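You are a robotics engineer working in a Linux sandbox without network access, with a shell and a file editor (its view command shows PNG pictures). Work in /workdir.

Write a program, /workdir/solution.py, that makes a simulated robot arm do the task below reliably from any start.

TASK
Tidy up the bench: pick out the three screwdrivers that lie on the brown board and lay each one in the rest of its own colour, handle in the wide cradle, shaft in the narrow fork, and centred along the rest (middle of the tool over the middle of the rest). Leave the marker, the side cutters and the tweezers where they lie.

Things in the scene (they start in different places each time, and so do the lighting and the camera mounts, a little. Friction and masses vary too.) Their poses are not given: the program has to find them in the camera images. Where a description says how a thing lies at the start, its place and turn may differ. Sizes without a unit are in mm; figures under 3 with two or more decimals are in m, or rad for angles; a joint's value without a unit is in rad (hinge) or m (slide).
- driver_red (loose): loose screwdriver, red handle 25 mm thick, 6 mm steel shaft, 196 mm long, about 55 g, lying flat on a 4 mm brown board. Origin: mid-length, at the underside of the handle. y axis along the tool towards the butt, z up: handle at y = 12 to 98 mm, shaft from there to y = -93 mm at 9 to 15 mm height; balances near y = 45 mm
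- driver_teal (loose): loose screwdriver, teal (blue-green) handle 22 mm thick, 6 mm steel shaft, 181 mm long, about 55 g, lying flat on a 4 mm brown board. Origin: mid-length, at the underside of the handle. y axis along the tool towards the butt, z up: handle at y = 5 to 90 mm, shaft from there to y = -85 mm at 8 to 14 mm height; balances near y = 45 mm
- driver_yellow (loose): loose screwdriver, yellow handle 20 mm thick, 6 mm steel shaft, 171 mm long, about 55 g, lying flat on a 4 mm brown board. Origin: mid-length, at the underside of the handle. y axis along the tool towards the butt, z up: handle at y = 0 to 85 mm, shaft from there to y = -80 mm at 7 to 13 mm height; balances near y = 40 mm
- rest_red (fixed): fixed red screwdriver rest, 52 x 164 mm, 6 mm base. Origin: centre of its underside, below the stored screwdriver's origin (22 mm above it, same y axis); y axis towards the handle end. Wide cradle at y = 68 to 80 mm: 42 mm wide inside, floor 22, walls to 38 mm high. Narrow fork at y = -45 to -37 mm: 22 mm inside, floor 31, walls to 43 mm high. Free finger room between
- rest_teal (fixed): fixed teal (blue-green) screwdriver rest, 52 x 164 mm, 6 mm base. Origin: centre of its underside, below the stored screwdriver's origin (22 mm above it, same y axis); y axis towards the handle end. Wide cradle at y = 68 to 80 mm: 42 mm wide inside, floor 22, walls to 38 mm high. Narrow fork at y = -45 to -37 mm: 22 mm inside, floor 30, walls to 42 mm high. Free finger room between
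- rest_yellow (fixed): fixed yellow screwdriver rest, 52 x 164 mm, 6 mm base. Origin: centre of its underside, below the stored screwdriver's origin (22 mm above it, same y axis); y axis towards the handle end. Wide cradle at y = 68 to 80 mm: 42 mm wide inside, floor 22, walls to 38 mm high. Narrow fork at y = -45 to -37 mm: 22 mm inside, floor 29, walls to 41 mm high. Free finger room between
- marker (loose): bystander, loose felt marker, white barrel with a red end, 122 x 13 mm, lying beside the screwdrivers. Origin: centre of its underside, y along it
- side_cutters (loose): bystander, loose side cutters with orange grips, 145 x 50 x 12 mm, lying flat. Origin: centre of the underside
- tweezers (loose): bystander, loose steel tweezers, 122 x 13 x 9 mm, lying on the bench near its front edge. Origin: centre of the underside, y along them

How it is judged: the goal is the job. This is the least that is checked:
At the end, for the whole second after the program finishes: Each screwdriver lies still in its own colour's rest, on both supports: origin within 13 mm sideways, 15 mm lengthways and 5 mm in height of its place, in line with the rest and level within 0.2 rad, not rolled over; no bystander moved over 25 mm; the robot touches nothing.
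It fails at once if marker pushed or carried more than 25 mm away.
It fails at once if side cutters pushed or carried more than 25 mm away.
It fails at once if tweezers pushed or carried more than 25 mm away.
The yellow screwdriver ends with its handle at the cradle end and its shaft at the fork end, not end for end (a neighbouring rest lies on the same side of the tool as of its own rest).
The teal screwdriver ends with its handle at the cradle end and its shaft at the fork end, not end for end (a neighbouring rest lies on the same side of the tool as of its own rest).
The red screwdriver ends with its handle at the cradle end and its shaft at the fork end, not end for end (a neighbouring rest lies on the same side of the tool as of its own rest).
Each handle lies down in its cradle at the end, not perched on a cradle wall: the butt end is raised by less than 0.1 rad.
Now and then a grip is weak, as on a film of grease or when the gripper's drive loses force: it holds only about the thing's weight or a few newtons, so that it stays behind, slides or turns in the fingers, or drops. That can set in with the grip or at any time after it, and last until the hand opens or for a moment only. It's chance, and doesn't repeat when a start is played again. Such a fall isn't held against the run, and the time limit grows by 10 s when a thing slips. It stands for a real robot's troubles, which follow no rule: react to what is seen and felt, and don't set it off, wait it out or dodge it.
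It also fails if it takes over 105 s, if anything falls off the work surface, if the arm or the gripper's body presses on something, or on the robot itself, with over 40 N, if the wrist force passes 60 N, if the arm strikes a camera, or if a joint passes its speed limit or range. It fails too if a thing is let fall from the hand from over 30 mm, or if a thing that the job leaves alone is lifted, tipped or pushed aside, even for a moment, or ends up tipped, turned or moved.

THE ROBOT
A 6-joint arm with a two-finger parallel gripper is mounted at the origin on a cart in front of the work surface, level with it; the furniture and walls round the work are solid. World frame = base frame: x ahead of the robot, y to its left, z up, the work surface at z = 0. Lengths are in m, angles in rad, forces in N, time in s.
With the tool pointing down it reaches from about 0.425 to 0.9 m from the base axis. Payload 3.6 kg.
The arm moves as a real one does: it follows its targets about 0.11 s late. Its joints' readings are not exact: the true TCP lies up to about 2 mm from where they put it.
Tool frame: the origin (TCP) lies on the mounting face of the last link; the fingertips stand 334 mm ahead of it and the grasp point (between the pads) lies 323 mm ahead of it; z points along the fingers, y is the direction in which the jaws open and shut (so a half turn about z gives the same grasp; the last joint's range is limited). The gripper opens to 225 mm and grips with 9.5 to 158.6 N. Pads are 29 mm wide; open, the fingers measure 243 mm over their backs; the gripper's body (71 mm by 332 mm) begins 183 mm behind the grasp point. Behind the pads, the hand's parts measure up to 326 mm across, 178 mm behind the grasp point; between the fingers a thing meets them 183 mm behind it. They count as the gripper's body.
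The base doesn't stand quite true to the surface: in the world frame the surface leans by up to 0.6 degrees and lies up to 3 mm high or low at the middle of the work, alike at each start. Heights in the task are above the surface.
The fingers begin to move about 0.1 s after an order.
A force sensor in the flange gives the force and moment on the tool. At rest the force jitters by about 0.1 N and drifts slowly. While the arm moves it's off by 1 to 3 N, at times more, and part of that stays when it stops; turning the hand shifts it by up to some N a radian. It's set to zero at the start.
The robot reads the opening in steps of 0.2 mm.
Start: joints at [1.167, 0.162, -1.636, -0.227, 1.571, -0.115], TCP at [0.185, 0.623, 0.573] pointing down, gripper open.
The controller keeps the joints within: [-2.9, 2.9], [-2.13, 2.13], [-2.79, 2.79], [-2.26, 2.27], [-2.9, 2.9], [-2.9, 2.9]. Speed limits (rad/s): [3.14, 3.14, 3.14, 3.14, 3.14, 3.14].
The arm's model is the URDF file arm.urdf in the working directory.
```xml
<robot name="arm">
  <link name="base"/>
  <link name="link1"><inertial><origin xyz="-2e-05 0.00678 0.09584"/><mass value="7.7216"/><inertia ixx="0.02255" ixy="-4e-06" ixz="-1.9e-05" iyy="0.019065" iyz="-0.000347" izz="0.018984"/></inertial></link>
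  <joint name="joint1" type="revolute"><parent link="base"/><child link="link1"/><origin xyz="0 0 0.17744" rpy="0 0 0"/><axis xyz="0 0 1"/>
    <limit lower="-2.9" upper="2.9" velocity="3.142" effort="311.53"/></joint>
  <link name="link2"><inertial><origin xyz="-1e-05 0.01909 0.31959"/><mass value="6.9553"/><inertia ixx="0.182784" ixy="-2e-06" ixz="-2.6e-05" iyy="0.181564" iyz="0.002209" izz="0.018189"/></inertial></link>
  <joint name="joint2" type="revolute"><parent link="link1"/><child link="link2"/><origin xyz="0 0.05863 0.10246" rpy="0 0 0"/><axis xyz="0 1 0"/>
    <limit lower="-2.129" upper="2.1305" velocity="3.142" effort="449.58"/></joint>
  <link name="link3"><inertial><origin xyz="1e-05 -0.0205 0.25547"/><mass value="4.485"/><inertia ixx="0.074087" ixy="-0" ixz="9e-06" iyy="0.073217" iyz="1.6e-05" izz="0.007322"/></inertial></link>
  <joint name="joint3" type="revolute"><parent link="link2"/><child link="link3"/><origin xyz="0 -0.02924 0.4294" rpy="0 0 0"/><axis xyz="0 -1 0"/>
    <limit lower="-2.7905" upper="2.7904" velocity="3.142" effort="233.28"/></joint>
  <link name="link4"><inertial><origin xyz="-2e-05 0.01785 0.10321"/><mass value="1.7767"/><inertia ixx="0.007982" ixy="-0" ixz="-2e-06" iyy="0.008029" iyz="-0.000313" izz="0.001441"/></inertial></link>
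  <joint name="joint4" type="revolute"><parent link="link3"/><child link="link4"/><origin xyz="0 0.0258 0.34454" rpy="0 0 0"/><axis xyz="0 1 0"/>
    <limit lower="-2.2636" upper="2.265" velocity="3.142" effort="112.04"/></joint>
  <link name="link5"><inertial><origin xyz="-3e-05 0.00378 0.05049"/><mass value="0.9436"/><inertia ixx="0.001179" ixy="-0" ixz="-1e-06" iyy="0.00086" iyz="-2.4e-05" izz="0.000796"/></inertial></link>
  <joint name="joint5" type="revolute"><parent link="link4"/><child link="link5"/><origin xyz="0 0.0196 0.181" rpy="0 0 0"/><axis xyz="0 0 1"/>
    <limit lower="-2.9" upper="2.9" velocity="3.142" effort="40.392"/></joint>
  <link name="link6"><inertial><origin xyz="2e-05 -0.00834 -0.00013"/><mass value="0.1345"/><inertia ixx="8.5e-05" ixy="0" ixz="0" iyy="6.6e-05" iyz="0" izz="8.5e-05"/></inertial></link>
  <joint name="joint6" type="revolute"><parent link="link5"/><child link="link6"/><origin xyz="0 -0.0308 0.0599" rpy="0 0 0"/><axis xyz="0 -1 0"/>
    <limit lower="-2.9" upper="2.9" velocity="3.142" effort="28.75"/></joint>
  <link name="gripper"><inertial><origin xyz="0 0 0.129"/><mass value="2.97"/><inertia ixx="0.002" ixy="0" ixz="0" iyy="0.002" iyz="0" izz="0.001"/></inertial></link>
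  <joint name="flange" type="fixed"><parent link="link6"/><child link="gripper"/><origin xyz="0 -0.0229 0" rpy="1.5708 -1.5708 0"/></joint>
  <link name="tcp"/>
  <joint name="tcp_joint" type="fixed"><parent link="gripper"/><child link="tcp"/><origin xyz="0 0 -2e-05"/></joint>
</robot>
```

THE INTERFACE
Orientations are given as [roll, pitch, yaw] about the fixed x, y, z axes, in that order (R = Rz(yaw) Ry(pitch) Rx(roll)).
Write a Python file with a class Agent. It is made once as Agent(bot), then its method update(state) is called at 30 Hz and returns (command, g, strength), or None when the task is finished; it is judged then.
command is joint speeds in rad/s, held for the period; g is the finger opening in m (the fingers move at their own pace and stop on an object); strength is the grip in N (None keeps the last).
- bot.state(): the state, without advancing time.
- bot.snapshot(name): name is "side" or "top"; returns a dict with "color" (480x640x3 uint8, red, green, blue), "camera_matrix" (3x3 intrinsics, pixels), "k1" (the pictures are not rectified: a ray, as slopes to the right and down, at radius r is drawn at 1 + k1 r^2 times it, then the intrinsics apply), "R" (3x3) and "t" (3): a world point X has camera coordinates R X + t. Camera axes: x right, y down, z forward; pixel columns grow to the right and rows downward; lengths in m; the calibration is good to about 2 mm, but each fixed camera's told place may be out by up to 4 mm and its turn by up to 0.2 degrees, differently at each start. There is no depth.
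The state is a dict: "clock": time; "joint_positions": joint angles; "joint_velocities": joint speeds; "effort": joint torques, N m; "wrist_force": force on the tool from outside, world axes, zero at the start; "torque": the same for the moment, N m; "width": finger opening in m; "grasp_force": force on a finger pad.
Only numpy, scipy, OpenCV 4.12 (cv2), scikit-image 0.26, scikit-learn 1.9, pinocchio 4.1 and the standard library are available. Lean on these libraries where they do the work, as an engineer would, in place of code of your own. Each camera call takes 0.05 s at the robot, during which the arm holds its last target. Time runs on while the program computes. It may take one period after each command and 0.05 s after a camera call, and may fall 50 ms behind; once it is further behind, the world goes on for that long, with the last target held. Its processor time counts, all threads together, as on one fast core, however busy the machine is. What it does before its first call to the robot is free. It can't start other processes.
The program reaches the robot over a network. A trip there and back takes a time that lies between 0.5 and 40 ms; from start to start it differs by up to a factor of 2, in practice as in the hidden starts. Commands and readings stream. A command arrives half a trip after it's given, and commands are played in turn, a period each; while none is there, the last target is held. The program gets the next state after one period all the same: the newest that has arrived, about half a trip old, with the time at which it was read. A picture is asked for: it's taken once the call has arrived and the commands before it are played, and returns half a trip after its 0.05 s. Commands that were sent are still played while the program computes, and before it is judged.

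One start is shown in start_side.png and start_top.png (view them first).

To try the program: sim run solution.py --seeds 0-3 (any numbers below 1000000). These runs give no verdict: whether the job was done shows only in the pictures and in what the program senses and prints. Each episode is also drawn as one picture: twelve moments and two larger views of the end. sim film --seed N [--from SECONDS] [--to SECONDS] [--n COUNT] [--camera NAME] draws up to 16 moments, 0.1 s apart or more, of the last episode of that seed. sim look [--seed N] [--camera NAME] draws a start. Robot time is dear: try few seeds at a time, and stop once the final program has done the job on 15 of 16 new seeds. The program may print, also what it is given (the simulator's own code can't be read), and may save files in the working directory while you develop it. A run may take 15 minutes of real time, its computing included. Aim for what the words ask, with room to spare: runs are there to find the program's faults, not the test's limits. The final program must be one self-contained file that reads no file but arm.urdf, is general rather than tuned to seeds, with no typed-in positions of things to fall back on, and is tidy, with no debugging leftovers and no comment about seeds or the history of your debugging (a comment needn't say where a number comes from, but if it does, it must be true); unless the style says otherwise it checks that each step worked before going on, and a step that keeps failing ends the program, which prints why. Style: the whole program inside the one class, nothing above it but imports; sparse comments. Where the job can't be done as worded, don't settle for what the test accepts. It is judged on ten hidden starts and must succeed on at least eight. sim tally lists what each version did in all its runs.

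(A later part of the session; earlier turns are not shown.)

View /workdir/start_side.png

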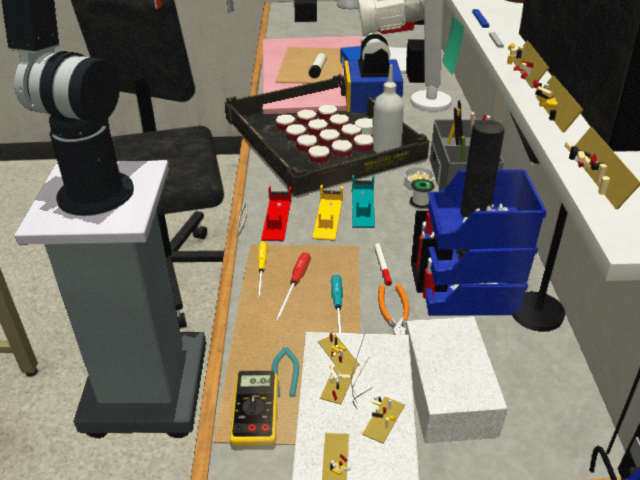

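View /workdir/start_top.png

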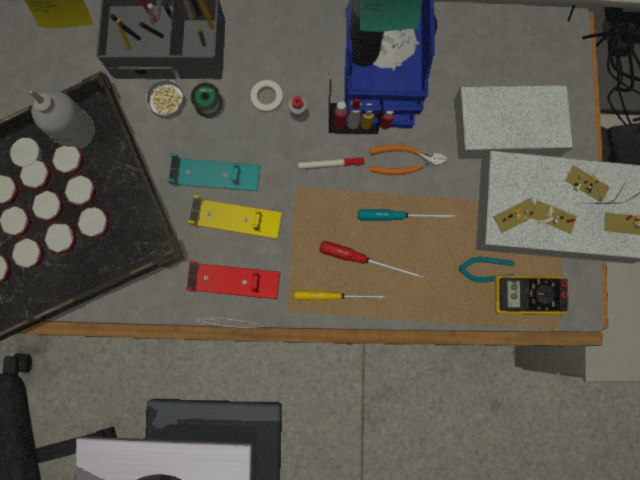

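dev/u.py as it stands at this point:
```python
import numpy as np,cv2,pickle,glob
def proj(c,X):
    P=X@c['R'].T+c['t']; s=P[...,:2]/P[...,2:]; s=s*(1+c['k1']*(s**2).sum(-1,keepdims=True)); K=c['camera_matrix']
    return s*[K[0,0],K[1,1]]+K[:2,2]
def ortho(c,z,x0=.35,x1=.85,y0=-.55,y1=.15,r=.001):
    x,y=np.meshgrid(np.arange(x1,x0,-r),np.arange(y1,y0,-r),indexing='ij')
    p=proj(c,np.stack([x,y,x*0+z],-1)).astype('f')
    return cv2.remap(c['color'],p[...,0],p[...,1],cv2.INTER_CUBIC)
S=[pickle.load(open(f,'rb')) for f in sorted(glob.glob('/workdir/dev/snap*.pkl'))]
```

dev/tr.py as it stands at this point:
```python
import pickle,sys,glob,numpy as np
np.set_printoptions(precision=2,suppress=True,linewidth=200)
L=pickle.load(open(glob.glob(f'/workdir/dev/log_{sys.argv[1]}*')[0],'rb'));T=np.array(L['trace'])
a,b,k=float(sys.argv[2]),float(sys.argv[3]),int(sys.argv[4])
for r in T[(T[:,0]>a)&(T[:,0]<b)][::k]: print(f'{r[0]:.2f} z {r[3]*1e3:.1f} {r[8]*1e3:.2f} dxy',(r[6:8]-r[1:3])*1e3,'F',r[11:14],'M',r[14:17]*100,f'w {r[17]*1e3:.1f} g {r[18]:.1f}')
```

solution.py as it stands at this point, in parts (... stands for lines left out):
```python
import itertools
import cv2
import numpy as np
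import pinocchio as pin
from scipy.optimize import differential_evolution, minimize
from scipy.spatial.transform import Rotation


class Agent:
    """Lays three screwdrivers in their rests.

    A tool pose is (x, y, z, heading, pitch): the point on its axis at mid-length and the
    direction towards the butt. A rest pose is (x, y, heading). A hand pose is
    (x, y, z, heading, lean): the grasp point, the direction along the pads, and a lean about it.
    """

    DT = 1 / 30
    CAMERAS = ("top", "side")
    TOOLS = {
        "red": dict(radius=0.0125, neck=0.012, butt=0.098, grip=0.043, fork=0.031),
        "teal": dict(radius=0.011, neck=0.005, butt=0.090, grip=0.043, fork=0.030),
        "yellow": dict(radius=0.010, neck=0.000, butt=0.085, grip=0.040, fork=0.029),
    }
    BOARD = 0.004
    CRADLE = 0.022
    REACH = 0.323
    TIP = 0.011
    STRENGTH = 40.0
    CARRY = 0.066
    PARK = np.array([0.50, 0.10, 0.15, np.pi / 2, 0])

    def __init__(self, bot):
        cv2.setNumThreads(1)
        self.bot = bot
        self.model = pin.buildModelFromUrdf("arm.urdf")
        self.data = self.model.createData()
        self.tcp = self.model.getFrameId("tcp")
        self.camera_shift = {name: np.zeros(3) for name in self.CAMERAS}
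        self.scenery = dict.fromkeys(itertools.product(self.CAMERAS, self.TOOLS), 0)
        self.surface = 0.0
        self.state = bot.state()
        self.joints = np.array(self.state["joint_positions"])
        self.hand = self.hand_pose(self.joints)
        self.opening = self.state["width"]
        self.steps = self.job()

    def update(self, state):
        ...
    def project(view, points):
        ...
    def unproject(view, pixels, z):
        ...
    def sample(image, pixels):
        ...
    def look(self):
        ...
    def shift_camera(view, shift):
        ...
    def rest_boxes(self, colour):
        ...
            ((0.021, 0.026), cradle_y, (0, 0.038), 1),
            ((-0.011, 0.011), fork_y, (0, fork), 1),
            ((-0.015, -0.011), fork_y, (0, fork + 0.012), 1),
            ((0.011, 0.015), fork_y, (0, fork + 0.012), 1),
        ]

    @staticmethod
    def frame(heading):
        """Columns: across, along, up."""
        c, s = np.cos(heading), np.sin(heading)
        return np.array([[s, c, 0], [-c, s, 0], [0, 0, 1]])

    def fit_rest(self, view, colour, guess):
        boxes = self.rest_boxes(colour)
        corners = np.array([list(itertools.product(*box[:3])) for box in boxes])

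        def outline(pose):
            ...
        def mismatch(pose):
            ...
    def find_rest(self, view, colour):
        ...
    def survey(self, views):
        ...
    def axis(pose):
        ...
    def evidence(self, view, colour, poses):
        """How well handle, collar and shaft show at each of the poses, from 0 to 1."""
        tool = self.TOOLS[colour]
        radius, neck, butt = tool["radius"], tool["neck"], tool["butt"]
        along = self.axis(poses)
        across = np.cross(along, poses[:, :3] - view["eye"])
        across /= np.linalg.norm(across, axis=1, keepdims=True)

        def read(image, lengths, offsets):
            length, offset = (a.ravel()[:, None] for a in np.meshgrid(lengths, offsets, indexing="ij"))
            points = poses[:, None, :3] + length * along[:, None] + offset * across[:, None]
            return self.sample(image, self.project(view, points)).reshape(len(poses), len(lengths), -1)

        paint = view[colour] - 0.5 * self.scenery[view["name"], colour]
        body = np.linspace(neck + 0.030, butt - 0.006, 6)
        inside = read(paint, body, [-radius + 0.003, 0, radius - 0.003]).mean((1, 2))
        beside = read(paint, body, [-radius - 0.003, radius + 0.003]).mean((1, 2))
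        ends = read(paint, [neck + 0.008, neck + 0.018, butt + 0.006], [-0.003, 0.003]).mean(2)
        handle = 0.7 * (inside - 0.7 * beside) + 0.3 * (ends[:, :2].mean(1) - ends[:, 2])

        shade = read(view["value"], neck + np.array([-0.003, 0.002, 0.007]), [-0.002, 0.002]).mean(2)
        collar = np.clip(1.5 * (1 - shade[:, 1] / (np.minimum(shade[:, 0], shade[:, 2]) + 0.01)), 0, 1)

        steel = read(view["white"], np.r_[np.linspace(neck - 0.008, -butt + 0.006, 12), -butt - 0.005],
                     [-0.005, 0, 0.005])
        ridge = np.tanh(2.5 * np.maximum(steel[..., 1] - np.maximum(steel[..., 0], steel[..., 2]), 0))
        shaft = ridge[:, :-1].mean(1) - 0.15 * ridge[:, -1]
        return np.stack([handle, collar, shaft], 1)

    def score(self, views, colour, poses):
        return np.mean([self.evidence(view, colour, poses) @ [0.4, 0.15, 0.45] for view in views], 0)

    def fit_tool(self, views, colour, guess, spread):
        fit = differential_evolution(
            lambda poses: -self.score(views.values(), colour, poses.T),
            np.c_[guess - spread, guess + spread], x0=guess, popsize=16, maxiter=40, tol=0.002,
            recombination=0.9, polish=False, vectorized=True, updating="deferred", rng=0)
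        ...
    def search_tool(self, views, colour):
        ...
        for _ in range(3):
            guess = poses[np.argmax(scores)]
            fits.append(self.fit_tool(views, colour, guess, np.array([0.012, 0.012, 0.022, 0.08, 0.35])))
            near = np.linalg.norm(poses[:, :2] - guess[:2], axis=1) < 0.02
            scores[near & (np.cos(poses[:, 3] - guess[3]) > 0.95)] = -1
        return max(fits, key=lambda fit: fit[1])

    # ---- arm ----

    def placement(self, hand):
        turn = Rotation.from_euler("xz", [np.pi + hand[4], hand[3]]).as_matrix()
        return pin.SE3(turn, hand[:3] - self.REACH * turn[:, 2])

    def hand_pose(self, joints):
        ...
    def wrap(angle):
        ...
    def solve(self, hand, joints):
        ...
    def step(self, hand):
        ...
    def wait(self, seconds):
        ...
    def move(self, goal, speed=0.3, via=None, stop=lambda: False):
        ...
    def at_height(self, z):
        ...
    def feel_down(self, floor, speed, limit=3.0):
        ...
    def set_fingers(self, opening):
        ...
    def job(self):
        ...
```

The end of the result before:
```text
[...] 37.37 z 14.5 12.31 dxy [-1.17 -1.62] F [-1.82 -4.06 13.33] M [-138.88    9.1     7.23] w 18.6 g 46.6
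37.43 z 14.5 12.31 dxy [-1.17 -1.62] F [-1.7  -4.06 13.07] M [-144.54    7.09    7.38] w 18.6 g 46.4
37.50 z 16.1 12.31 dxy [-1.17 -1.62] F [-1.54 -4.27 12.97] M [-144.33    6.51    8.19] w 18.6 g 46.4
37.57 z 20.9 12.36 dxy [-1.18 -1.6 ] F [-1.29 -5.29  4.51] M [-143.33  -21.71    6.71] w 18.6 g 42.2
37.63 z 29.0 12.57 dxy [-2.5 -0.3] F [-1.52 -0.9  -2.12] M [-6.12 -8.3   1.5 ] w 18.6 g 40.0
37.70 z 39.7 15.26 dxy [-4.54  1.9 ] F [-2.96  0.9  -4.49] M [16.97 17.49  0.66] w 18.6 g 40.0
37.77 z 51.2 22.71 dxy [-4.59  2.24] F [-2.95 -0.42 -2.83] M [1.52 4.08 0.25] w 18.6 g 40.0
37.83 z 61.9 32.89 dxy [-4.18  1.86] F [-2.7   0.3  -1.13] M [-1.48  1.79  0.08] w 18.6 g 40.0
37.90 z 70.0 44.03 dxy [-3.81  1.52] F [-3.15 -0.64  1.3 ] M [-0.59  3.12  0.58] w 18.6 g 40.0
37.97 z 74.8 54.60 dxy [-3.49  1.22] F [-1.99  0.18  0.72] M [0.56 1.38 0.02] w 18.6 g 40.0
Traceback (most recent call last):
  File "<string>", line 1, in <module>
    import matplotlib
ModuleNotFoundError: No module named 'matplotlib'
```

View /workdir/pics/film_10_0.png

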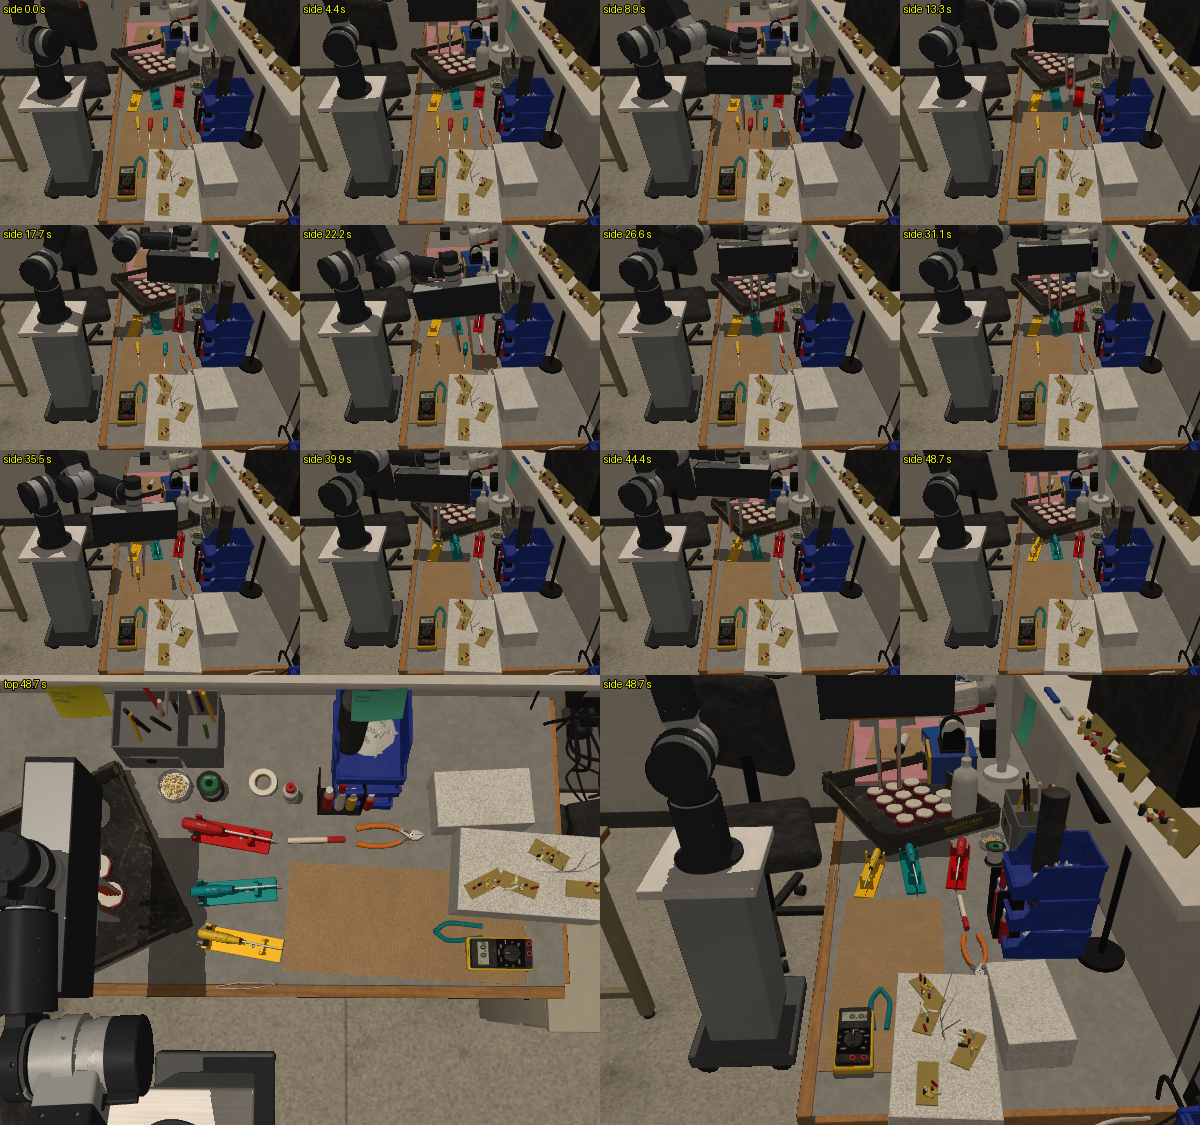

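```bash
cd /workdir/dev; cat > v.py <<'E'
import sys
from u import *
L=pickle.load(open(glob.glob(f'/workdir/dev/log_{sys.argv[1]}*')[0],'rb'));P=L['pics']
idx=[int(a) for a in sys.argv[2:]] or range(len(P)//2)
rows=[]
for i in idx:
    t=np.clip(P[2*i][2]['color'][130:340,130:470]*1.4,0,255).astype('uint8');s=P[2*i+1][2]['color'][140:350,220:420]
    r=cv2.resize(np.hstack([t,s]),None,fx=2,fy=2,interpolation=cv2.INTER_CUBIC)
    cv2.putText(r,f"{i} t={L['trace'][max(P[2*i][1]-1,0)][0]:.1f}",(5,20),0,.7,(255,255,255),2);rows.append(r)
if len(rows)%2: rows.append(rows[0]*0)
cv2.imwrite('/workdir/dev/a.png',np.vstack([np.hstack(rows[i:i+2]) for i in range(0,len(rows),2)])[...,::-1])
E
python v.py 19782 1 2 3 4
```

View /workdir/dev/a.png

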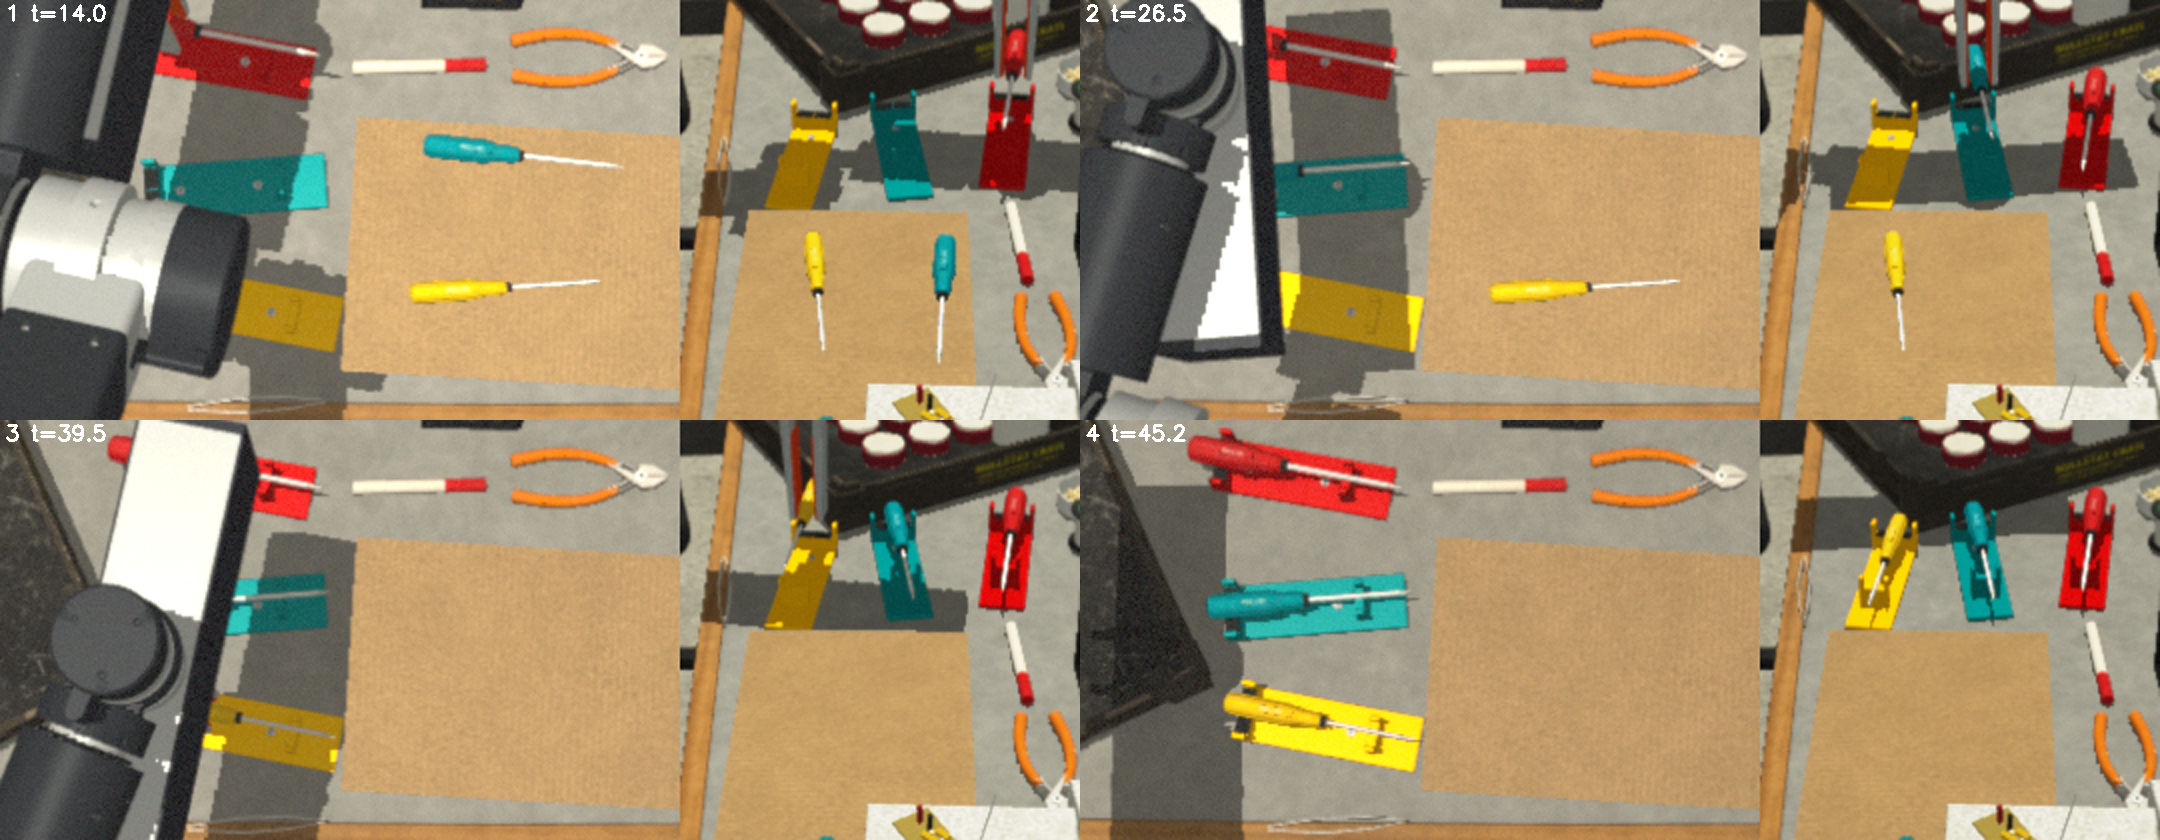

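```bash
cd /workdir/dev; python -c "
from u import *
L=pickle.load(open(glob.glob('log_19782*')[0],'rb'));P=L['pics']
a=ortho(P[0][2],.025,.42,.70,-.40,-.24,.0003);b=ortho(P[8][2],.04,.42,.70,-.14,.02,.0003)
c=ortho(P[1][2],.025,.42,.70,-.40,-.24,.0003);d=ortho(P[9][2],.04,.42,.70,-.14,.02,.0003)
cv2.imwrite('a.png',np.hstack([a*1.4,b*1.4,c,d]).clip(0,255).astype('uint8')[...,::-1])"
```

View /workdir/dev/a.png

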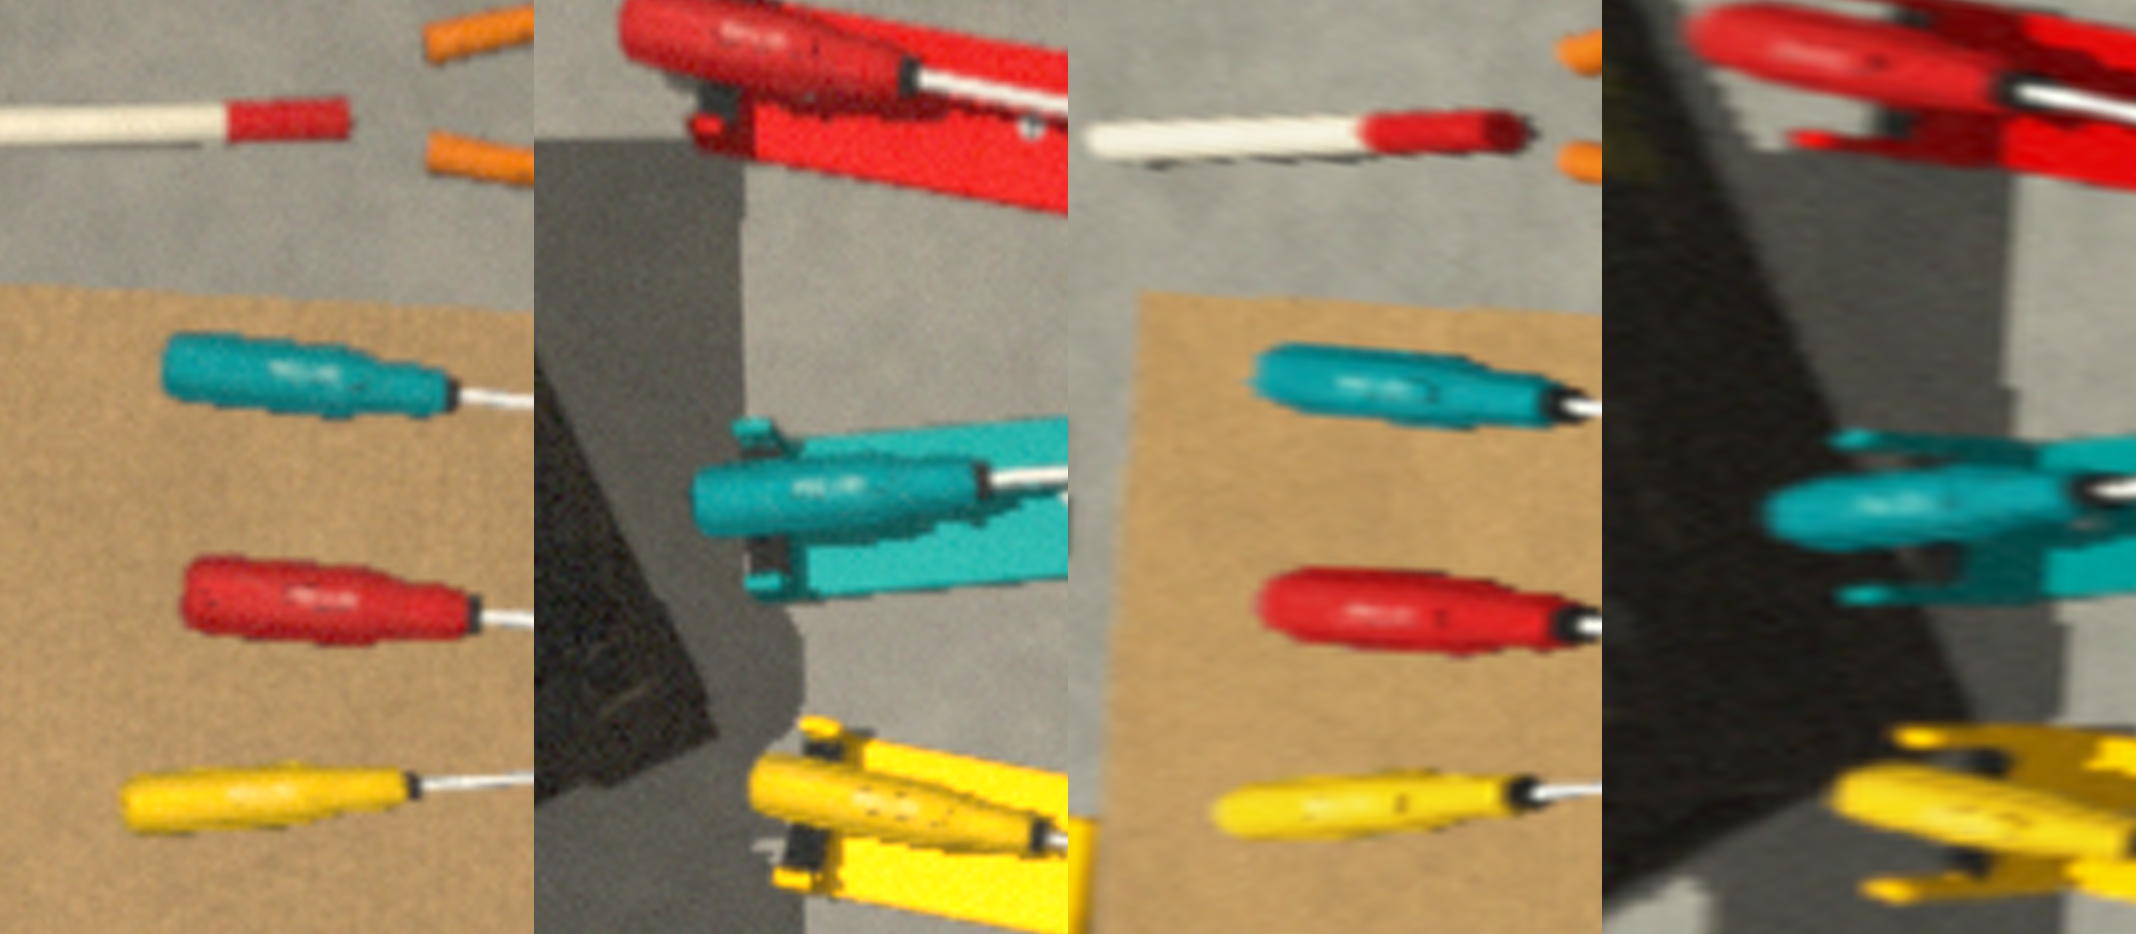

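```bash
cd /workdir; python - <<'E'
s=open('solution.py').read()
head=s[:s.index("    # ---- arm ----")]
head=head.replace('''    (x, y, z, heading, lean): the grasp point, the direction along the pads, and a lean about it.
''','''    (x, y, z, heading, pitch, lean): the grasp point, the direction along the pads, and a lean
    about that direction. Actions are generators that yield one joint command per period.
''')
head=head.replace("grip=0.043","grip=0.044").replace("STRENGTH = 40.0","STRENGTH = 20.0").replace("CARRY = 0.066","CARRY = 0.060")
head=head.replace('''    PARK = np.array([0.50, 0.10, 0.15, np.pi / 2, 0])
''','''    PARK = (0.50, 0.10, 0.14)
    PAD = 0.029
    FINGER = 0.009
    HALF_BODY = (0.166, 0.036)
    TRIES = 5
''')
a=head.index("        paint = view[colour] - 0.5"); b=head.index("        return np.stack([handle")
head=head[:a]+'''        paint = view[colour] - 0.5 * self.scenery[view["name"], colour]
        body = np.linspace(neck + 0.030, butt - 0.006, 6)
        inside = read(paint, body, [-radius + 0.003, 0, radius - 0.003]).mean((1, 2))
        beside = read(paint, body, [-radius - 0.003, radius + 0.003]).mean((1, 2))
        # Seen at a slant, the rounded butt's outline lies beyond the end of the axis.
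        slant = np.minimum(np.abs((along * sight).sum(1)) / sine, 2)
        end = read(paint, butt + np.array([-0.003, 0.003]), [-0.002, 0.002], 0.6 * radius * slant).mean(2)
        throat = read(paint, neck + np.array([0.010, 0.020]), [-0.003, 0.003]).mean((1, 2))
        handle = 0.65 * (inside - 0.7 * beside) + 0.15 * throat + 0.2 * (end[:, 0] - end[:, 1])

        shade = read(view["value"], neck + np.array([-0.004, 0.002, 0.008]), [-0.002, 0.002]).mean(2)
        collar = np.clip(1.2 * (1 - shade[:, 1] / (np.minimum(shade[:, 0], shade[:, 2]) + 0.01)), 0, 1)

        lengths = np.r_[np.linspace(neck - 0.008, -butt + 0.015, 9), np.array([0.008, 0.005, -0.001, -0.004]) - butt]
        steel = read(view["white"], lengths, [-0.005, 0, 0.005])
        rise = steel[..., 1] - np.maximum(steel[..., 0], steel[..., 2])
        ridge = np.tanh(3.5 * np.maximum(rise, 0) / (steel[..., 1] + 0.2))
        shaft = (ridge[:, :-2].sum(1) - ridge[:, -2:].sum(1)) / 11
'''+head[b:]
head=head.replace('''        across = np.cross(along, poses[:, :3] - view["eye"])
        across /= np.linalg.norm(across, axis=1, keepdims=True)

        def read(image, lengths, offsets):
''','''        sight = poses[:, :3] - view["eye"]
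        sight /= np.linalg.norm(sight, axis=1, keepdims=True)
        across = np.cross(along, sight)
        sine = np.linalg.norm(across, axis=1) + 1e-9
        across /= sine[:, None]

        def read(image, lengths, offsets, slide=0):
''').replace('''            points = poses[:, None, :3] + length * along[:, None] + offset * across[:, None]
''','''            origins = poses[:, :3] + np.reshape(slide, (-1, 1)) * along
            points = origins[:, None] + length * along[:, None] + offset * across[:, None]
''')
tail='''    def locate(self, views, colour, guess):
        fit = (None, 0)
        if guess is not None:
            fit = self.fit_tool(views, colour, guess, np.array([0.012, 0.012, 0.012, 0.08, 0.2]))
        if fit[1] < 0.7:
            fit = max(fit, self.search_tool(views, colour), key=lambda found: found[1])
        print('  see', colour, fit[0], round(fit[1], 2), fit[0] is not None and (self.roll(views, colour, fit[0]), self.seat_error(colour, fit[0])))  # DEBUG
        return fit[0] if fit[1] > 0.45 else None

    def roll(self, views, colour, pose):
        """The roll that puts the handle's printed label where it shows, or None if it does not."""
        tool = self.TOOLS[colour]
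        across, along, up = self.frame(pose[3], pose[4]).T
        angles = np.linspace(-1.2, 1.2, 25)
        normals = np.outer(np.sin(angles), across) + np.outer(np.cos(angles), up)
        lengths = tool["butt"] + np.r_[np.linspace(-0.050, -0.034, 9), np.linspace(-0.022, -0.010, 9)]
        points = pose[:3] + 0.95 * tool["radius"] * normals[:, None] + np.outer(lengths, along)
        view = views["top"]
        pixels = self.project(view, points)
        paleness = self.sample(view["white"], pixels) / (self.sample(view["value"], pixels) + 0.01)
        contrast = paleness[:, :9].mean(1) - paleness[:, 9:].mean(1)
        contrast[(normals @ (view["eye"] - pose[:3]) < 0.65 * np.linalg.norm(view["eye"] - pose[:3]))] = 0
        return round(float(angles[np.argmax(contrast)]),2), round(float(contrast.max()),2)

    def stored_pose(self, colour):
        x, y, heading = self.rests[colour]
        return np.array([x, y, self.CRADLE + self.TOOLS[colour]["radius"], heading, 0])

    def seat_error(self, colour, pose):
        """Offsets (across, along, up) of the tool at the fork and at the cradle."""
        goal = self.stored_pose(colour)
        offsets = pose[:3] - goal[:3] + np.outer([-0.041, 0.074], self.axis(pose) - self.axis(goal))
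        return offsets @ self.frame(goal[3])

    def is_stored(self, colour, pose):
        return (np.abs(self.seat_error(colour, pose)) < [0.0095, 0.009, 0.008]).all()

    def note_scenery(self, views):
        """Remembers what is neither a screwdriver nor bare bench."""
        for name, view in views.items():
            clear = np.ones(view["value"].shape, np.uint8)
            for colour, pose in self.tools.items():
                butt = self.TOOLS[colour]["butt"]
                ends = self.project(view, pose[:3] + np.outer([-butt, butt], self.axis(pose)))
                cv2.line(clear, *np.int32(ends), 0, 22)
            for colour in self.TOOLS:
                self.scenery[name, colour] = view[colour] * clear
            if name == "top":
                vivid = view["white"] < 0.25 * view["value"]
                things = ((vivid | (view["white"] > 1.5)) & (clear > 0)).astype(np.uint8)
                things = cv2.morphologyEx(things, cv2.MORPH_OPEN, np.ones((2, 2), np.uint8))
                self.clutter = self.unproject(view, np.argwhere(things)[:, ::-1], 0.013)
                blue = cv2.erode(np.uint8(view["blue"]), np.ones((3, 3), np.uint8))
                self.bins = self.unproject(view, np.argwhere(blue)[:, ::-1], 0.04)
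        for x, y, heading in self.rests.values():
            local = (self.clutter - [x, y, 0]) @ self.frame(heading)
            self.clutter = self.clutter[(np.abs(local[:, :2]) > [0.038, 0.094]).any(1)]

    # ---- grasp planning ----

    def obstacles(self, colour):
        """Points on the upper faces of everything low that a finger could land on."""
        clouds = [self.clutter]
        for other, (x, y, heading) in self.rests.items():
            for xs, ys, zs, _ in self.rest_boxes(other):
                grid = [np.linspace(low, high, int((high - low) / 0.004) + 2) for low, high in (xs, ys)]
                local = np.array(list(itertools.product(*grid, zs[1:])))
                clouds.append(local @ self.frame(heading).T + [x, y, 0])
            if other != colour:
                tool, pose = self.TOOLS[other], self.tools[other]
                for length in np.arange(-tool["butt"], tool["butt"], 0.004):
                    r = tool["radius"] if length > tool["neck"] else 0.003
                    local = np.array([[-r, length, r], [0, length, r], [r, length, r]])
                    clouds.append(local @ self.frame(pose[3], pose[4]).T + pose[:3])
        return np.vstack(clouds)

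    def lean_from_bins(self, point, heading):
        across, along, _ = ((self.bins - point) @ self.frame(heading)).T
        across = across[np.abs(along) < self.HALF_BODY[1] + 0.025]
        if not len(across):
            return 0.0
        nearest = across[np.argmin(np.abs(across))]
        return -np.sign(nearest) * np.clip((self.HALF_BODY[0] + 0.006 - abs(nearest)) / 0.19, 0, 0.25)

    def plan_grasp(self, colour):
        """The grasp point and opening nearest the balance point that leave room for the fingers."""
        tool, pose = self.TOOLS[colour], self.tools[colour]
        obstacles = self.obstacles(colour)
        options = []
        for slide, gap in itertools.product((0, -0.006, -0.012, 0.008, -0.02, 0.016, 0.028), (0.011, 0.007)):
            point = pose[:3] + (tool["grip"] + slide) * self.axis(pose)
            local = np.abs((obstacles - point) @ self.frame(pose[3]))
            under = (local[:, 0] < tool["radius"] + gap + self.FINGER + 0.003) & (local[:, 1] < self.PAD / 2 + 0.004)
            floor = obstacles[under, 2].max(initial=0)
            blocked = max(0, floor - (point[2] - 0.004))
            options.append((100 * blocked + abs(slide) - gap, point, 2 * (tool["radius"] + gap), floor))
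        return min(options, key=lambda option: option[0])[1:]

    # ---- arm ----

    @staticmethod
    def wrap(angle):
        return (angle + np.pi) % (2 * np.pi) - np.pi

    def hand_pose(self, joints):
        pin.framesForwardKinematics(self.model, self.data, np.asarray(joints))
        tcp = self.data.oMf[self.tcp]
        roll, pitch, yaw = Rotation.from_matrix(tcp.rotation).as_euler("xyz")
        return np.r_[tcp.act(np.array([0, 0, self.REACH])), yaw, -pitch, self.wrap(roll - np.pi)]

    def solve(self, hand, joints):
        turn = Rotation.from_euler("xyz", [np.pi + hand[5], -hand[4], hand[3]]).as_matrix()
        goal = pin.SE3(turn, hand[:3] - self.REACH * turn[:, 2])
        for _ in range(20):
            pin.framesForwardKinematics(self.model, self.data, joints)
            error = pin.log6(self.data.oMf[self.tcp].actInv(goal)).vector
            if np.abs(error).max() < 1e-5:
                break
            jacobian = pin.computeFrameJacobian(self.model, self.data, joints, self.tcp)
            joints = joints + np.clip(np.linalg.lstsq(jacobian, error, rcond=1e-4)[0], -0.3, 0.3)
        return joints

    def step(self, hand):
        goal = np.clip(self.solve(hand, self.joints), self.model.lowerPositionLimit + 0.03,
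                       self.model.upperPositionLimit - 0.03)
        speeds = (goal - self.joints) / self.DT
        speeds /= max(1, np.abs(speeds).max() / 2.2)
        self.joints = self.joints + speeds * self.DT
        self.hand = np.array(hand)
        return speeds

    def wait(self, seconds):
        for _ in range(round(seconds / self.DT)):
            yield self.step(self.hand)

    def move(self, goal, speed=0.3, via=None):
        """Moves the hand smoothly to the goal, bending towards `via`."""
        start = self.hand
        via = (start + goal) / 2 if via is None else via
        length = np.linalg.norm((via - start)[:3]) + np.linalg.norm((goal - via)[:3])
        turn = max(np.abs(goal - start)[3:] * [1, 3, 3])
        seconds = max(length / speed, np.sqrt(length / speed), turn / 0.9, 0.2)
        for t in np.linspace(0, 1, int(seconds / self.DT) + 2)[1:]:
            s = t**3 * (10 - 15 * t + 6 * t**2)
            yield self.step((1 - s) ** 2 * start + 2 * s * (1 - s) * via + s**2 * goal)

    def at_height(self, z):
        return np.r_[self.hand[:2], z, self.hand[3:]]

    def feel_down(self, floor, speed):
        """Lowers the hand slowly; returns the height at which it met something, or None."""
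        forces = []
        for _ in range(10):
            yield self.step(self.hand)
            forces.append(self.state["wrist_force"][2])
        overrun = 0
        while overrun < 6:
            if self.state["wrist_force"][2] - np.mean(forces[-3:]) > 2.5:
                height = self.hand_pose(self.state["joint_positions"])[2]
                yield self.step(self.at_height(height))
                return height
            overrun += self.hand[2] <= floor
            yield self.step(self.at_height(max(floor, self.hand[2] - speed * self.DT)))
        return None

    def set_fingers(self, opening):
        self.opening = opening
        widths = []
        while len(widths) < 10 or (np.ptp(widths[-4:]) > 0.0003 and len(widths) < 90):
            yield self.step(self.hand)
            widths.append(self.state["width"])

    def park(self):
        yield from self.move(self.at_height(max(self.hand[2], 0.09)), 0.12)
        self.opening = 0.05
        yield from self.move(np.r_[self.PARK, np.clip(self.hand[3], -2, 2), 0, 0])
        yield from self.wait(0.2)

    # ---- pick and place ----

    def holding(self, colour):
        return abs(self.state["width"] / (2 * self.TOOLS[colour]["radius"]) - 1) < 0.3

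    def pick(self, colour):
        """Grips the handle and lifts it; returns what went wrong, or None."""
        pose, radius = self.tools[colour].copy(), self.TOOLS[colour]["radius"]
        point, opening, floor = self.plan_grasp(colour)
        if floor > point[2]:
            return "there is no room for the fingers"
        bearing = np.arctan2(point[1], point[0])
        headings = bearing + self.wrap(pose[3] + np.array([0, np.pi]) - bearing)
        heading = min(headings[np.abs(headings - bearing) < 2.7], key=lambda h: abs(h - self.hand[3]))
        lean = self.lean_from_bins(point, heading)
        self.opening = opening
        yield from self.move(np.r_[point[:2], max(0.085, point[2] + 0.05), heading, 0, lean])

        flat = point[2] - radius < self.BOARD + 0.005
        tips = max(floor, self.BOARD if flat else point[2] - radius)
        level = tips + self.TIP + self.surface + (opening / 2 + self.FINGER) * abs(lean)
        yield from self.move(self.at_height(level + self.surface_doubt), 0.1)
        touch = yield from self.feel_down(level - 0.010 if flat else level, 0.004)
        print('  pick', colour, point, opening, floor, 'lean', lean, 'touch', touch and touch - level, self.state['clock'])  # DEBUG
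        if touch is not None:
            if flat and self.surface_doubt > 0.004:
                self.surface, self.surface_doubt = touch - level, 0.004
            # Joint friction swallows a short retreat, so lift clear and come down again.
            yield from self.move(self.at_height(touch + 0.009), 0.08)
            yield from self.move(self.at_height(touch + 0.001), 0.03)
            yield from self.wait(0.1)
        yield from self.set_fingers(0)
        print('  width', self.state['width'], self.state['grasp_force'], self.state['wrist_force'])  # DEBUG
        if not self.holding(colour):
            yield from self.set_fingers(opening)
            return "the fingers missed the handle"

        if abs(pose[4]) < 0.07:
            pose[4] = 0
        if flat and pose[4] == 0:
            pose[2] = self.BOARD + radius
        rise = max(self.CARRY + radius - pose[2] + 0.1 * abs(pose[4]), 0.03)
        yield from self.move(self.at_height(self.hand[2] + rise), 0.09)
        self.held = pose + [0, 0, rise, 0, 0]
        return None if self.holding(colour) else "it slipped out while being lifted"

    def hand_for(self, goal):
        """The hand pose that brings the held tool to the goal."""
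        turn = self.frame(goal[3], goal[4]) @ self.frame(self.held[3], self.held[4]).T
        surface = np.array([0, 0, self.surface])
        point = goal[:3] + turn @ (self.hand[:3] - surface - self.held[:3]) + surface
        bearing = np.arctan2(point[1], point[0])
        heading = bearing + self.wrap(self.hand[3] + goal[3] - self.held[3] - bearing)
        pitch = self.hand[4] + np.sign(np.cos(self.hand[3] - self.held[3])) * (goal[4] - self.held[4])
        return np.r_[point, heading, np.clip(pitch, -0.5, 0.5), self.hand[5]]

    def carry(self, colour, goal, speed):
        """Moves the held tool; False if it is no longer in the fingers."""
        hand = self.hand_for(goal)
        # Going outwards late keeps the tool from passing over the things beyond the board.
        via = (self.hand + hand) / 2
        via[0] = min(self.hand[0], hand[0])
        for speeds in self.move(hand, speed, via):
            yield speeds
        self.held = goal.copy()
        return self.holding(colour)

    def check_hold(self, colour):
        """Measures how the tool sits in the fingers; False if it does not show there."""
        views = self.look()
        expected = self.held
        pose, score = self.fit_tool(views, colour, expected, np.array([0.008, 0.010, 0.008, 0.06, 0.12]))
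        print('  held', pose - expected, round(score, 2), self.state['width'], self.state['clock'])  # DEBUG
        if score < 0.5:
            wide = self.fit_tool(views, colour, expected, np.array([0.010, 0.030, 0.030, 0.10, 0.6]))
            print('  wide', wide[0] - expected, round(wide[1], 2))  # DEBUG
            if wide[1] > score + 0.05:
                pose, score = wide
        if score < 0.33:
            return False
        if abs(pose[4] - expected[4]) < 0.07 and abs(pose[2] - expected[2]) < 0.005:
            pose[[2, 4]] = expected[[2, 4]]
        self.held = pose
        return True

    def lower(self, colour, goal, slack):
        """Lowers the tool by feel from `slack` above the goal; returns how far above it stopped."""
        level = self.hand_for(goal)[2]
        yield from self.carry(colour, goal + [0, 0, slack, 0, 0], 0.06)
        touch = yield from self.feel_down(level - 0.007, 0.010)
        self.held[2] = goal[2] + self.hand[2] - level
        print('  lower', touch and touch - level, self.state['width'], self.state['clock'])  # DEBUG
        return 0 if touch is None else touch - level

    def release(self, colour):
        yield from self.set_fingers(2 * self.TOOLS[colour]["radius"] + 0.018)
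        self.tools[colour] = self.held

    def place(self, colour):
        """Lays the held tool in its rest; returns what went wrong, or None."""
        stored = self.stored_pose(colour)
        above = np.array([0, 0, self.CARRY - self.CRADLE, 0, 0])
        for _ in range(2):
            if not (yield from self.carry(colour, stored + above, 0.2)):
                return "it slipped out while being carried"
            yield from self.wait(0.3)
            if not self.check_hold(colour):
                break
            hand = self.hand_for(stored)
            crowding = (hand[:3] - stored[:3]) @ self.axis(stored) - 0.047 + 0.015 * abs(hand[4])
            if crowding > 0.006:
                break
            goal = stored - np.r_[max(crowding, 0) * self.axis(stored), 0, 0]
            if abs(hand[4] - self.hand[4]) > 0.05 or np.linalg.norm((hand - self.hand)[:2]) > 0.005:
                yield from self.carry(colour, goal + above, 0.06)
            if (yield from self.lower(colour, goal, 0.018)) < 0.006:
                yield from self.release(colour)
                return None
            yield from self.carry(colour, goal + above, 0.06)
        if self.holding(colour):
            yield from self.put_back(colour)
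        return "it did not sit right in the fingers"

    def put_back(self, colour):
        home = self.homes[colour]
        if (yield from self.carry(colour, np.r_[home[:2], self.held[2], home[3], 0], 0.2)):
            yield from self.lower(colour, home, 0.040)
            yield from self.release(colour)

    def job(self):
        for _ in range(3):
            views = self.look()
            if self.survey(views):
                self.tools = {colour: self.locate(views, colour, None) for colour in self.TOOLS}
                if all(pose is not None for pose in self.tools.values()):
                    break
        else:
            print("Stopped: the cameras do not show all three rests and screwdrivers.")
            return
        self.note_scenery(views)
        self.homes = {colour: np.r_[pose[:2], self.BOARD + self.TOOLS[colour]["radius"], pose[3], 0]
                      for colour, pose in self.tools.items()}
        yield from self.park()

        tries = dict.fromkeys(self.TOOLS, 0)
        faults = {}
        while True:
            todo = [colour for colour, pose in self.tools.items() if not self.is_stored(colour, pose)]
            if not todo:
                print("Done: all three screwdrivers lie in their rests.")
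                return
            # Farthest rest first, so that nothing is carried over a stored tool.
            colour = max(todo, key=lambda name: self.rests[name][0])
            if tries[colour] == self.TRIES:
                print(f"Stopped: the {colour} screwdriver is not stored after {self.TRIES} tries: {faults[colour]}.")
                return
            tries[colour] += 1
            fault = (yield from self.pick(colour)) or (yield from self.place(colour))
            faults[colour] = fault or "it does not stay in place"
            if fault:
                print(f"{self.state['clock']:.1f} s, {colour} screwdriver: {fault}.")
            yield from self.park()
            for _ in range(3):
                views = self.look()
                found = {name: self.locate(views, name, pose) for name, pose in self.tools.items()}
                lost = [name for name, pose in found.items() if pose is None]
                if not lost:
                    break
                yield from self.wait(0.5)
            else:
                print(f"Stopped: the cameras no longer show the {lost[0]} screwdriver.")
                return
            self.tools = found
'''
head=head.replace('''    def frame(heading):
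        """Columns: across, along, up."""
        c, s = np.cos(heading), np.sin(heading)
        return np.array([[s, c, 0], [-c, s, 0], [0, 0, 1]])
''','''    def frame(heading, pitch=0.0):
        """Columns: across, along, up."""
        return Rotation.from_euler("xz", [pitch, heading - np.pi / 2]).as_matrix()
''').replace('''        self.surface = 0.0
''','''        self.surface, self.surface_doubt = 0.0, 0.007
''')
open('solution.py','w').write(head+tail)
E
cat > dev/t2.py <<'E'
import sys,time; sys.path.insert(0,'/workdir')
from u import *
import os; os.chdir('/workdir')
from solution import Agent
np.set_printoptions(precision=4,suppress=True,linewidth=170)
class B:
    def __init__(s,d): s.d=d
    def snapshot(s,n): return s.d[n]
    def state(s): return S[0]['state']
def start(d):
    a=Agent(B(d)); next(a.steps); return a
def load(tag):
    L=pickle.load(open(glob.glob(f'/workdir/dev/log_{tag}*')[0],'rb'));P=L['pics']
    return [dict(top=P[i][2],side=P[i+1][2]) for i in range(0,len(P),2)]
if __name__=='__main__':
  for d in S:
    a=start(d); print(a.bins[:,0].min(),[(a.plan_grasp(c)[1:],round(a.lean_from_bins(a.plan_grasp(c)[0],a.tools[c][3]),2)) for c in a.TOOLS])
  D=load('19782');a=start(D[0])
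  for i,c in((1,'red'),(2,'teal'),(3,'yellow')):
    a.bot.d=D[i];a.held=a.stored_pose(c)+[0,0,.044,0,0];a.check_hold(c)
  a.bot.d=D[4];v=a.look()
  for c in a.TOOLS: a.locate(v,c,None)
E
cd dev; OMP_NUM_THREADS=1 python t2.py | grep -v '^ *\[' | sed 's/, array(.*//'
```

```text
  see red [ 0.5158 -0.4126  0.018   1.6984  0.0383] 0.85 ((0.0, 0.15)
  see teal [ 0.4572 -0.3896  0.0174  1.9388  0.0042] 0.88 ((0.0, 0.4)
  see yellow [ 0.5743 -0.3433  0.0123  1.9166  0.0119] 0.81 ((0.1, 0.24)
0.7253019711369766 [((0.047, np.float64(0.0)), np.float64(-0.0)), ((0.044, np.float64(0.0)), 0.0), ((0.041999999999999996, np.float64(0.0)), 0.0)]
  see red [ 0.5133 -0.3957  0.0186  1.4927  0.0139] 0.9 ((0.0, 0.19)
  see teal [ 0.581  -0.3814  0.0156  1.4659 -0.0001] 0.88 ((0.0, 0.4)
  see yellow [ 0.4632 -0.3658  0.0153  1.6452  0.0116] 0.84 ((0.0, 0.2)
0.7256688056825238 [((0.047, np.float64(0.0)), np.float64(-0.0)), ((0.044, np.float64(0.0)), np.float64(-0.14)), ((0.041999999999999996, np.float64(0.0)), np.float64(-0.0))]
  see red [ 0.4286 -0.408   0.0214  1.5298  0.0082] 0.91 ((-0.1, 0.19)
  see teal [ 0.5726 -0.3928  0.018   1.7223  0.0032] 0.89 ((0.1, 0.39)
  see yellow [ 0.5155 -0.3806  0.0158  1.7818  0.0189] 0.85 ((0.1, 0.19)
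0.7277830420965381 [((0.047, np.float64(0.0)), np.float64(-0.0)), ((0.044, np.float64(0.0)), np.float64(-0.07)), ((0.041999999999999996, np.float64(0.0)), np.float64(-0.0))]
  see red [ 0.4204 -0.3491  0.017   1.3987  0.0212] 0.89 ((-0.1, 0.16)
  see teal [ 0.5769 -0.3651  0.0158  1.6276  0.012 ] 0.88 ((0.1, 0.35)
  see yellow [ 0.5321 -0.4393  0.0152  1.6803  0.0157] 0.76 ((0.0, 0.17)
0.7281381251816968 [((0.047, np.float64(0.0)), np.float64(-0.0)), ((0.044, np.float64(0.0)), np.float64(-0.09)), ((0.041999999999999996, np.float64(0.0)), np.float64(-0.0))]
  see red [ 0.5173 -0.3656  0.0174  1.502   0.0133] 0.87 ((-0.1, 0.21)
  see teal [ 0.5812 -0.3532  0.0154  1.5511  0.0224] 0.85 ((0.0, 0.38)
  see yellow [ 0.4191 -0.4647  0.0115  1.2669  0.0209] 0.83 ((0.0, 0.32)
0.7225978903201925 [((0.047, np.float64(0.0)), np.float64(-0.0)), ((0.044, np.float64(0.0)), np.float64(-0.15)), ((0.041999999999999996, np.float64(0.0)), 0.0)]
  see red [ 0.5162 -0.433   0.0167  1.6003  0.0123] 0.81 ((-0.1, 0.18)
  see teal [ 0.5742 -0.3662  0.0146  1.7443  0.0175] 0.89 ((0.0, 0.41)
  see yellow [ 0.4144 -0.4338  0.0133  1.2606  0.025 ] 0.85 ((-0.1, 0.22)
0.7242780197581231 [((0.047, np.float64(0.0)), np.float64(-0.0)), ((0.044, np.float64(0.0)), np.float64(-0.0)), ((0.041999999999999996, np.float64(0.0)), np.float64(-0.0))]
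  see red [ 0.5848 -0.3377  0.0174  1.8428  0.0215] 0.83 ((0.0, 0.16)
  see teal [ 0.4246 -0.3767  0.0167  1.3089  0.0157] 0.87 ((-0.1, 0.23)
  see yellow [ 0.5078 -0.4081  0.0148  1.3957  0.0137] 0.84 ((0.0, 0.17)
0.7325987143661157 [((0.047, np.float64(0.0)), 0.0), ((0.044, np.float64(0.0)), np.float64(-0.0)), ((0.041999999999999996, np.float64(0.0)), np.float64(-0.0))]
  see red [ 0.5529 -0.4323  0.0199  1.737  -0.0075] 0.81 ((0.0, 0.18)
  see teal [ 0.4046 -0.4444  0.0179  1.3349  0.0134] 0.87 ((-0.1, 0.41)
  see yellow [ 0.4673 -0.4093  0.0163  1.3724  0.0179] 0.83 ((-0.1, 0.23)
0.726482897525181 [((0.047, np.float64(0.0)), np.float64(-0.0)), ((0.044, np.float64(0.0)), np.float64(-0.0)), ((0.041999999999999996, np.float64(0.0)), np.float64(-0.0))]
  see red [ 0.5133 -0.3957  0.0186  1.4927  0.0139] 0.9 ((0.0, 0.19)
  see teal [ 0.581  -0.3814  0.0156  1.4659 -0.0001] 0.88 ((0.0, 0.4)
  see yellow [ 0.4632 -0.3658  0.0153  1.6452  0.0116] 0.84 ((0.0, 0.2)
  held [ 0.0018  0.0017  0.0041 -0.0014  0.045 ] 0.63 0.224895 0.1083
  held [ 0.0023  0.0002  0.0049 -0.0119  0.0229] 0.68 0.224895 0.1083
  held [ 0.0028  0.0008  0.0034 -0.0059  0.0039] 0.46 0.224895 0.1083
  wide [ 0.003   0.0011  0.0027 -0.0075  0.0757] 0.46
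  see red [ 0.6751 -0.1042  0.032   1.3838  0.0404] 0.84 ((-0.1, 0.18)
  see teal [ 0.5558 -0.1158  0.0291  1.6625  0.065 ] 0.77 ((0.1, 0.42)
  see yellow [ 0.4483 -0.1322  0.031   1.3721  0.038 ] 0.75 ((-0.1, 0.21)
```

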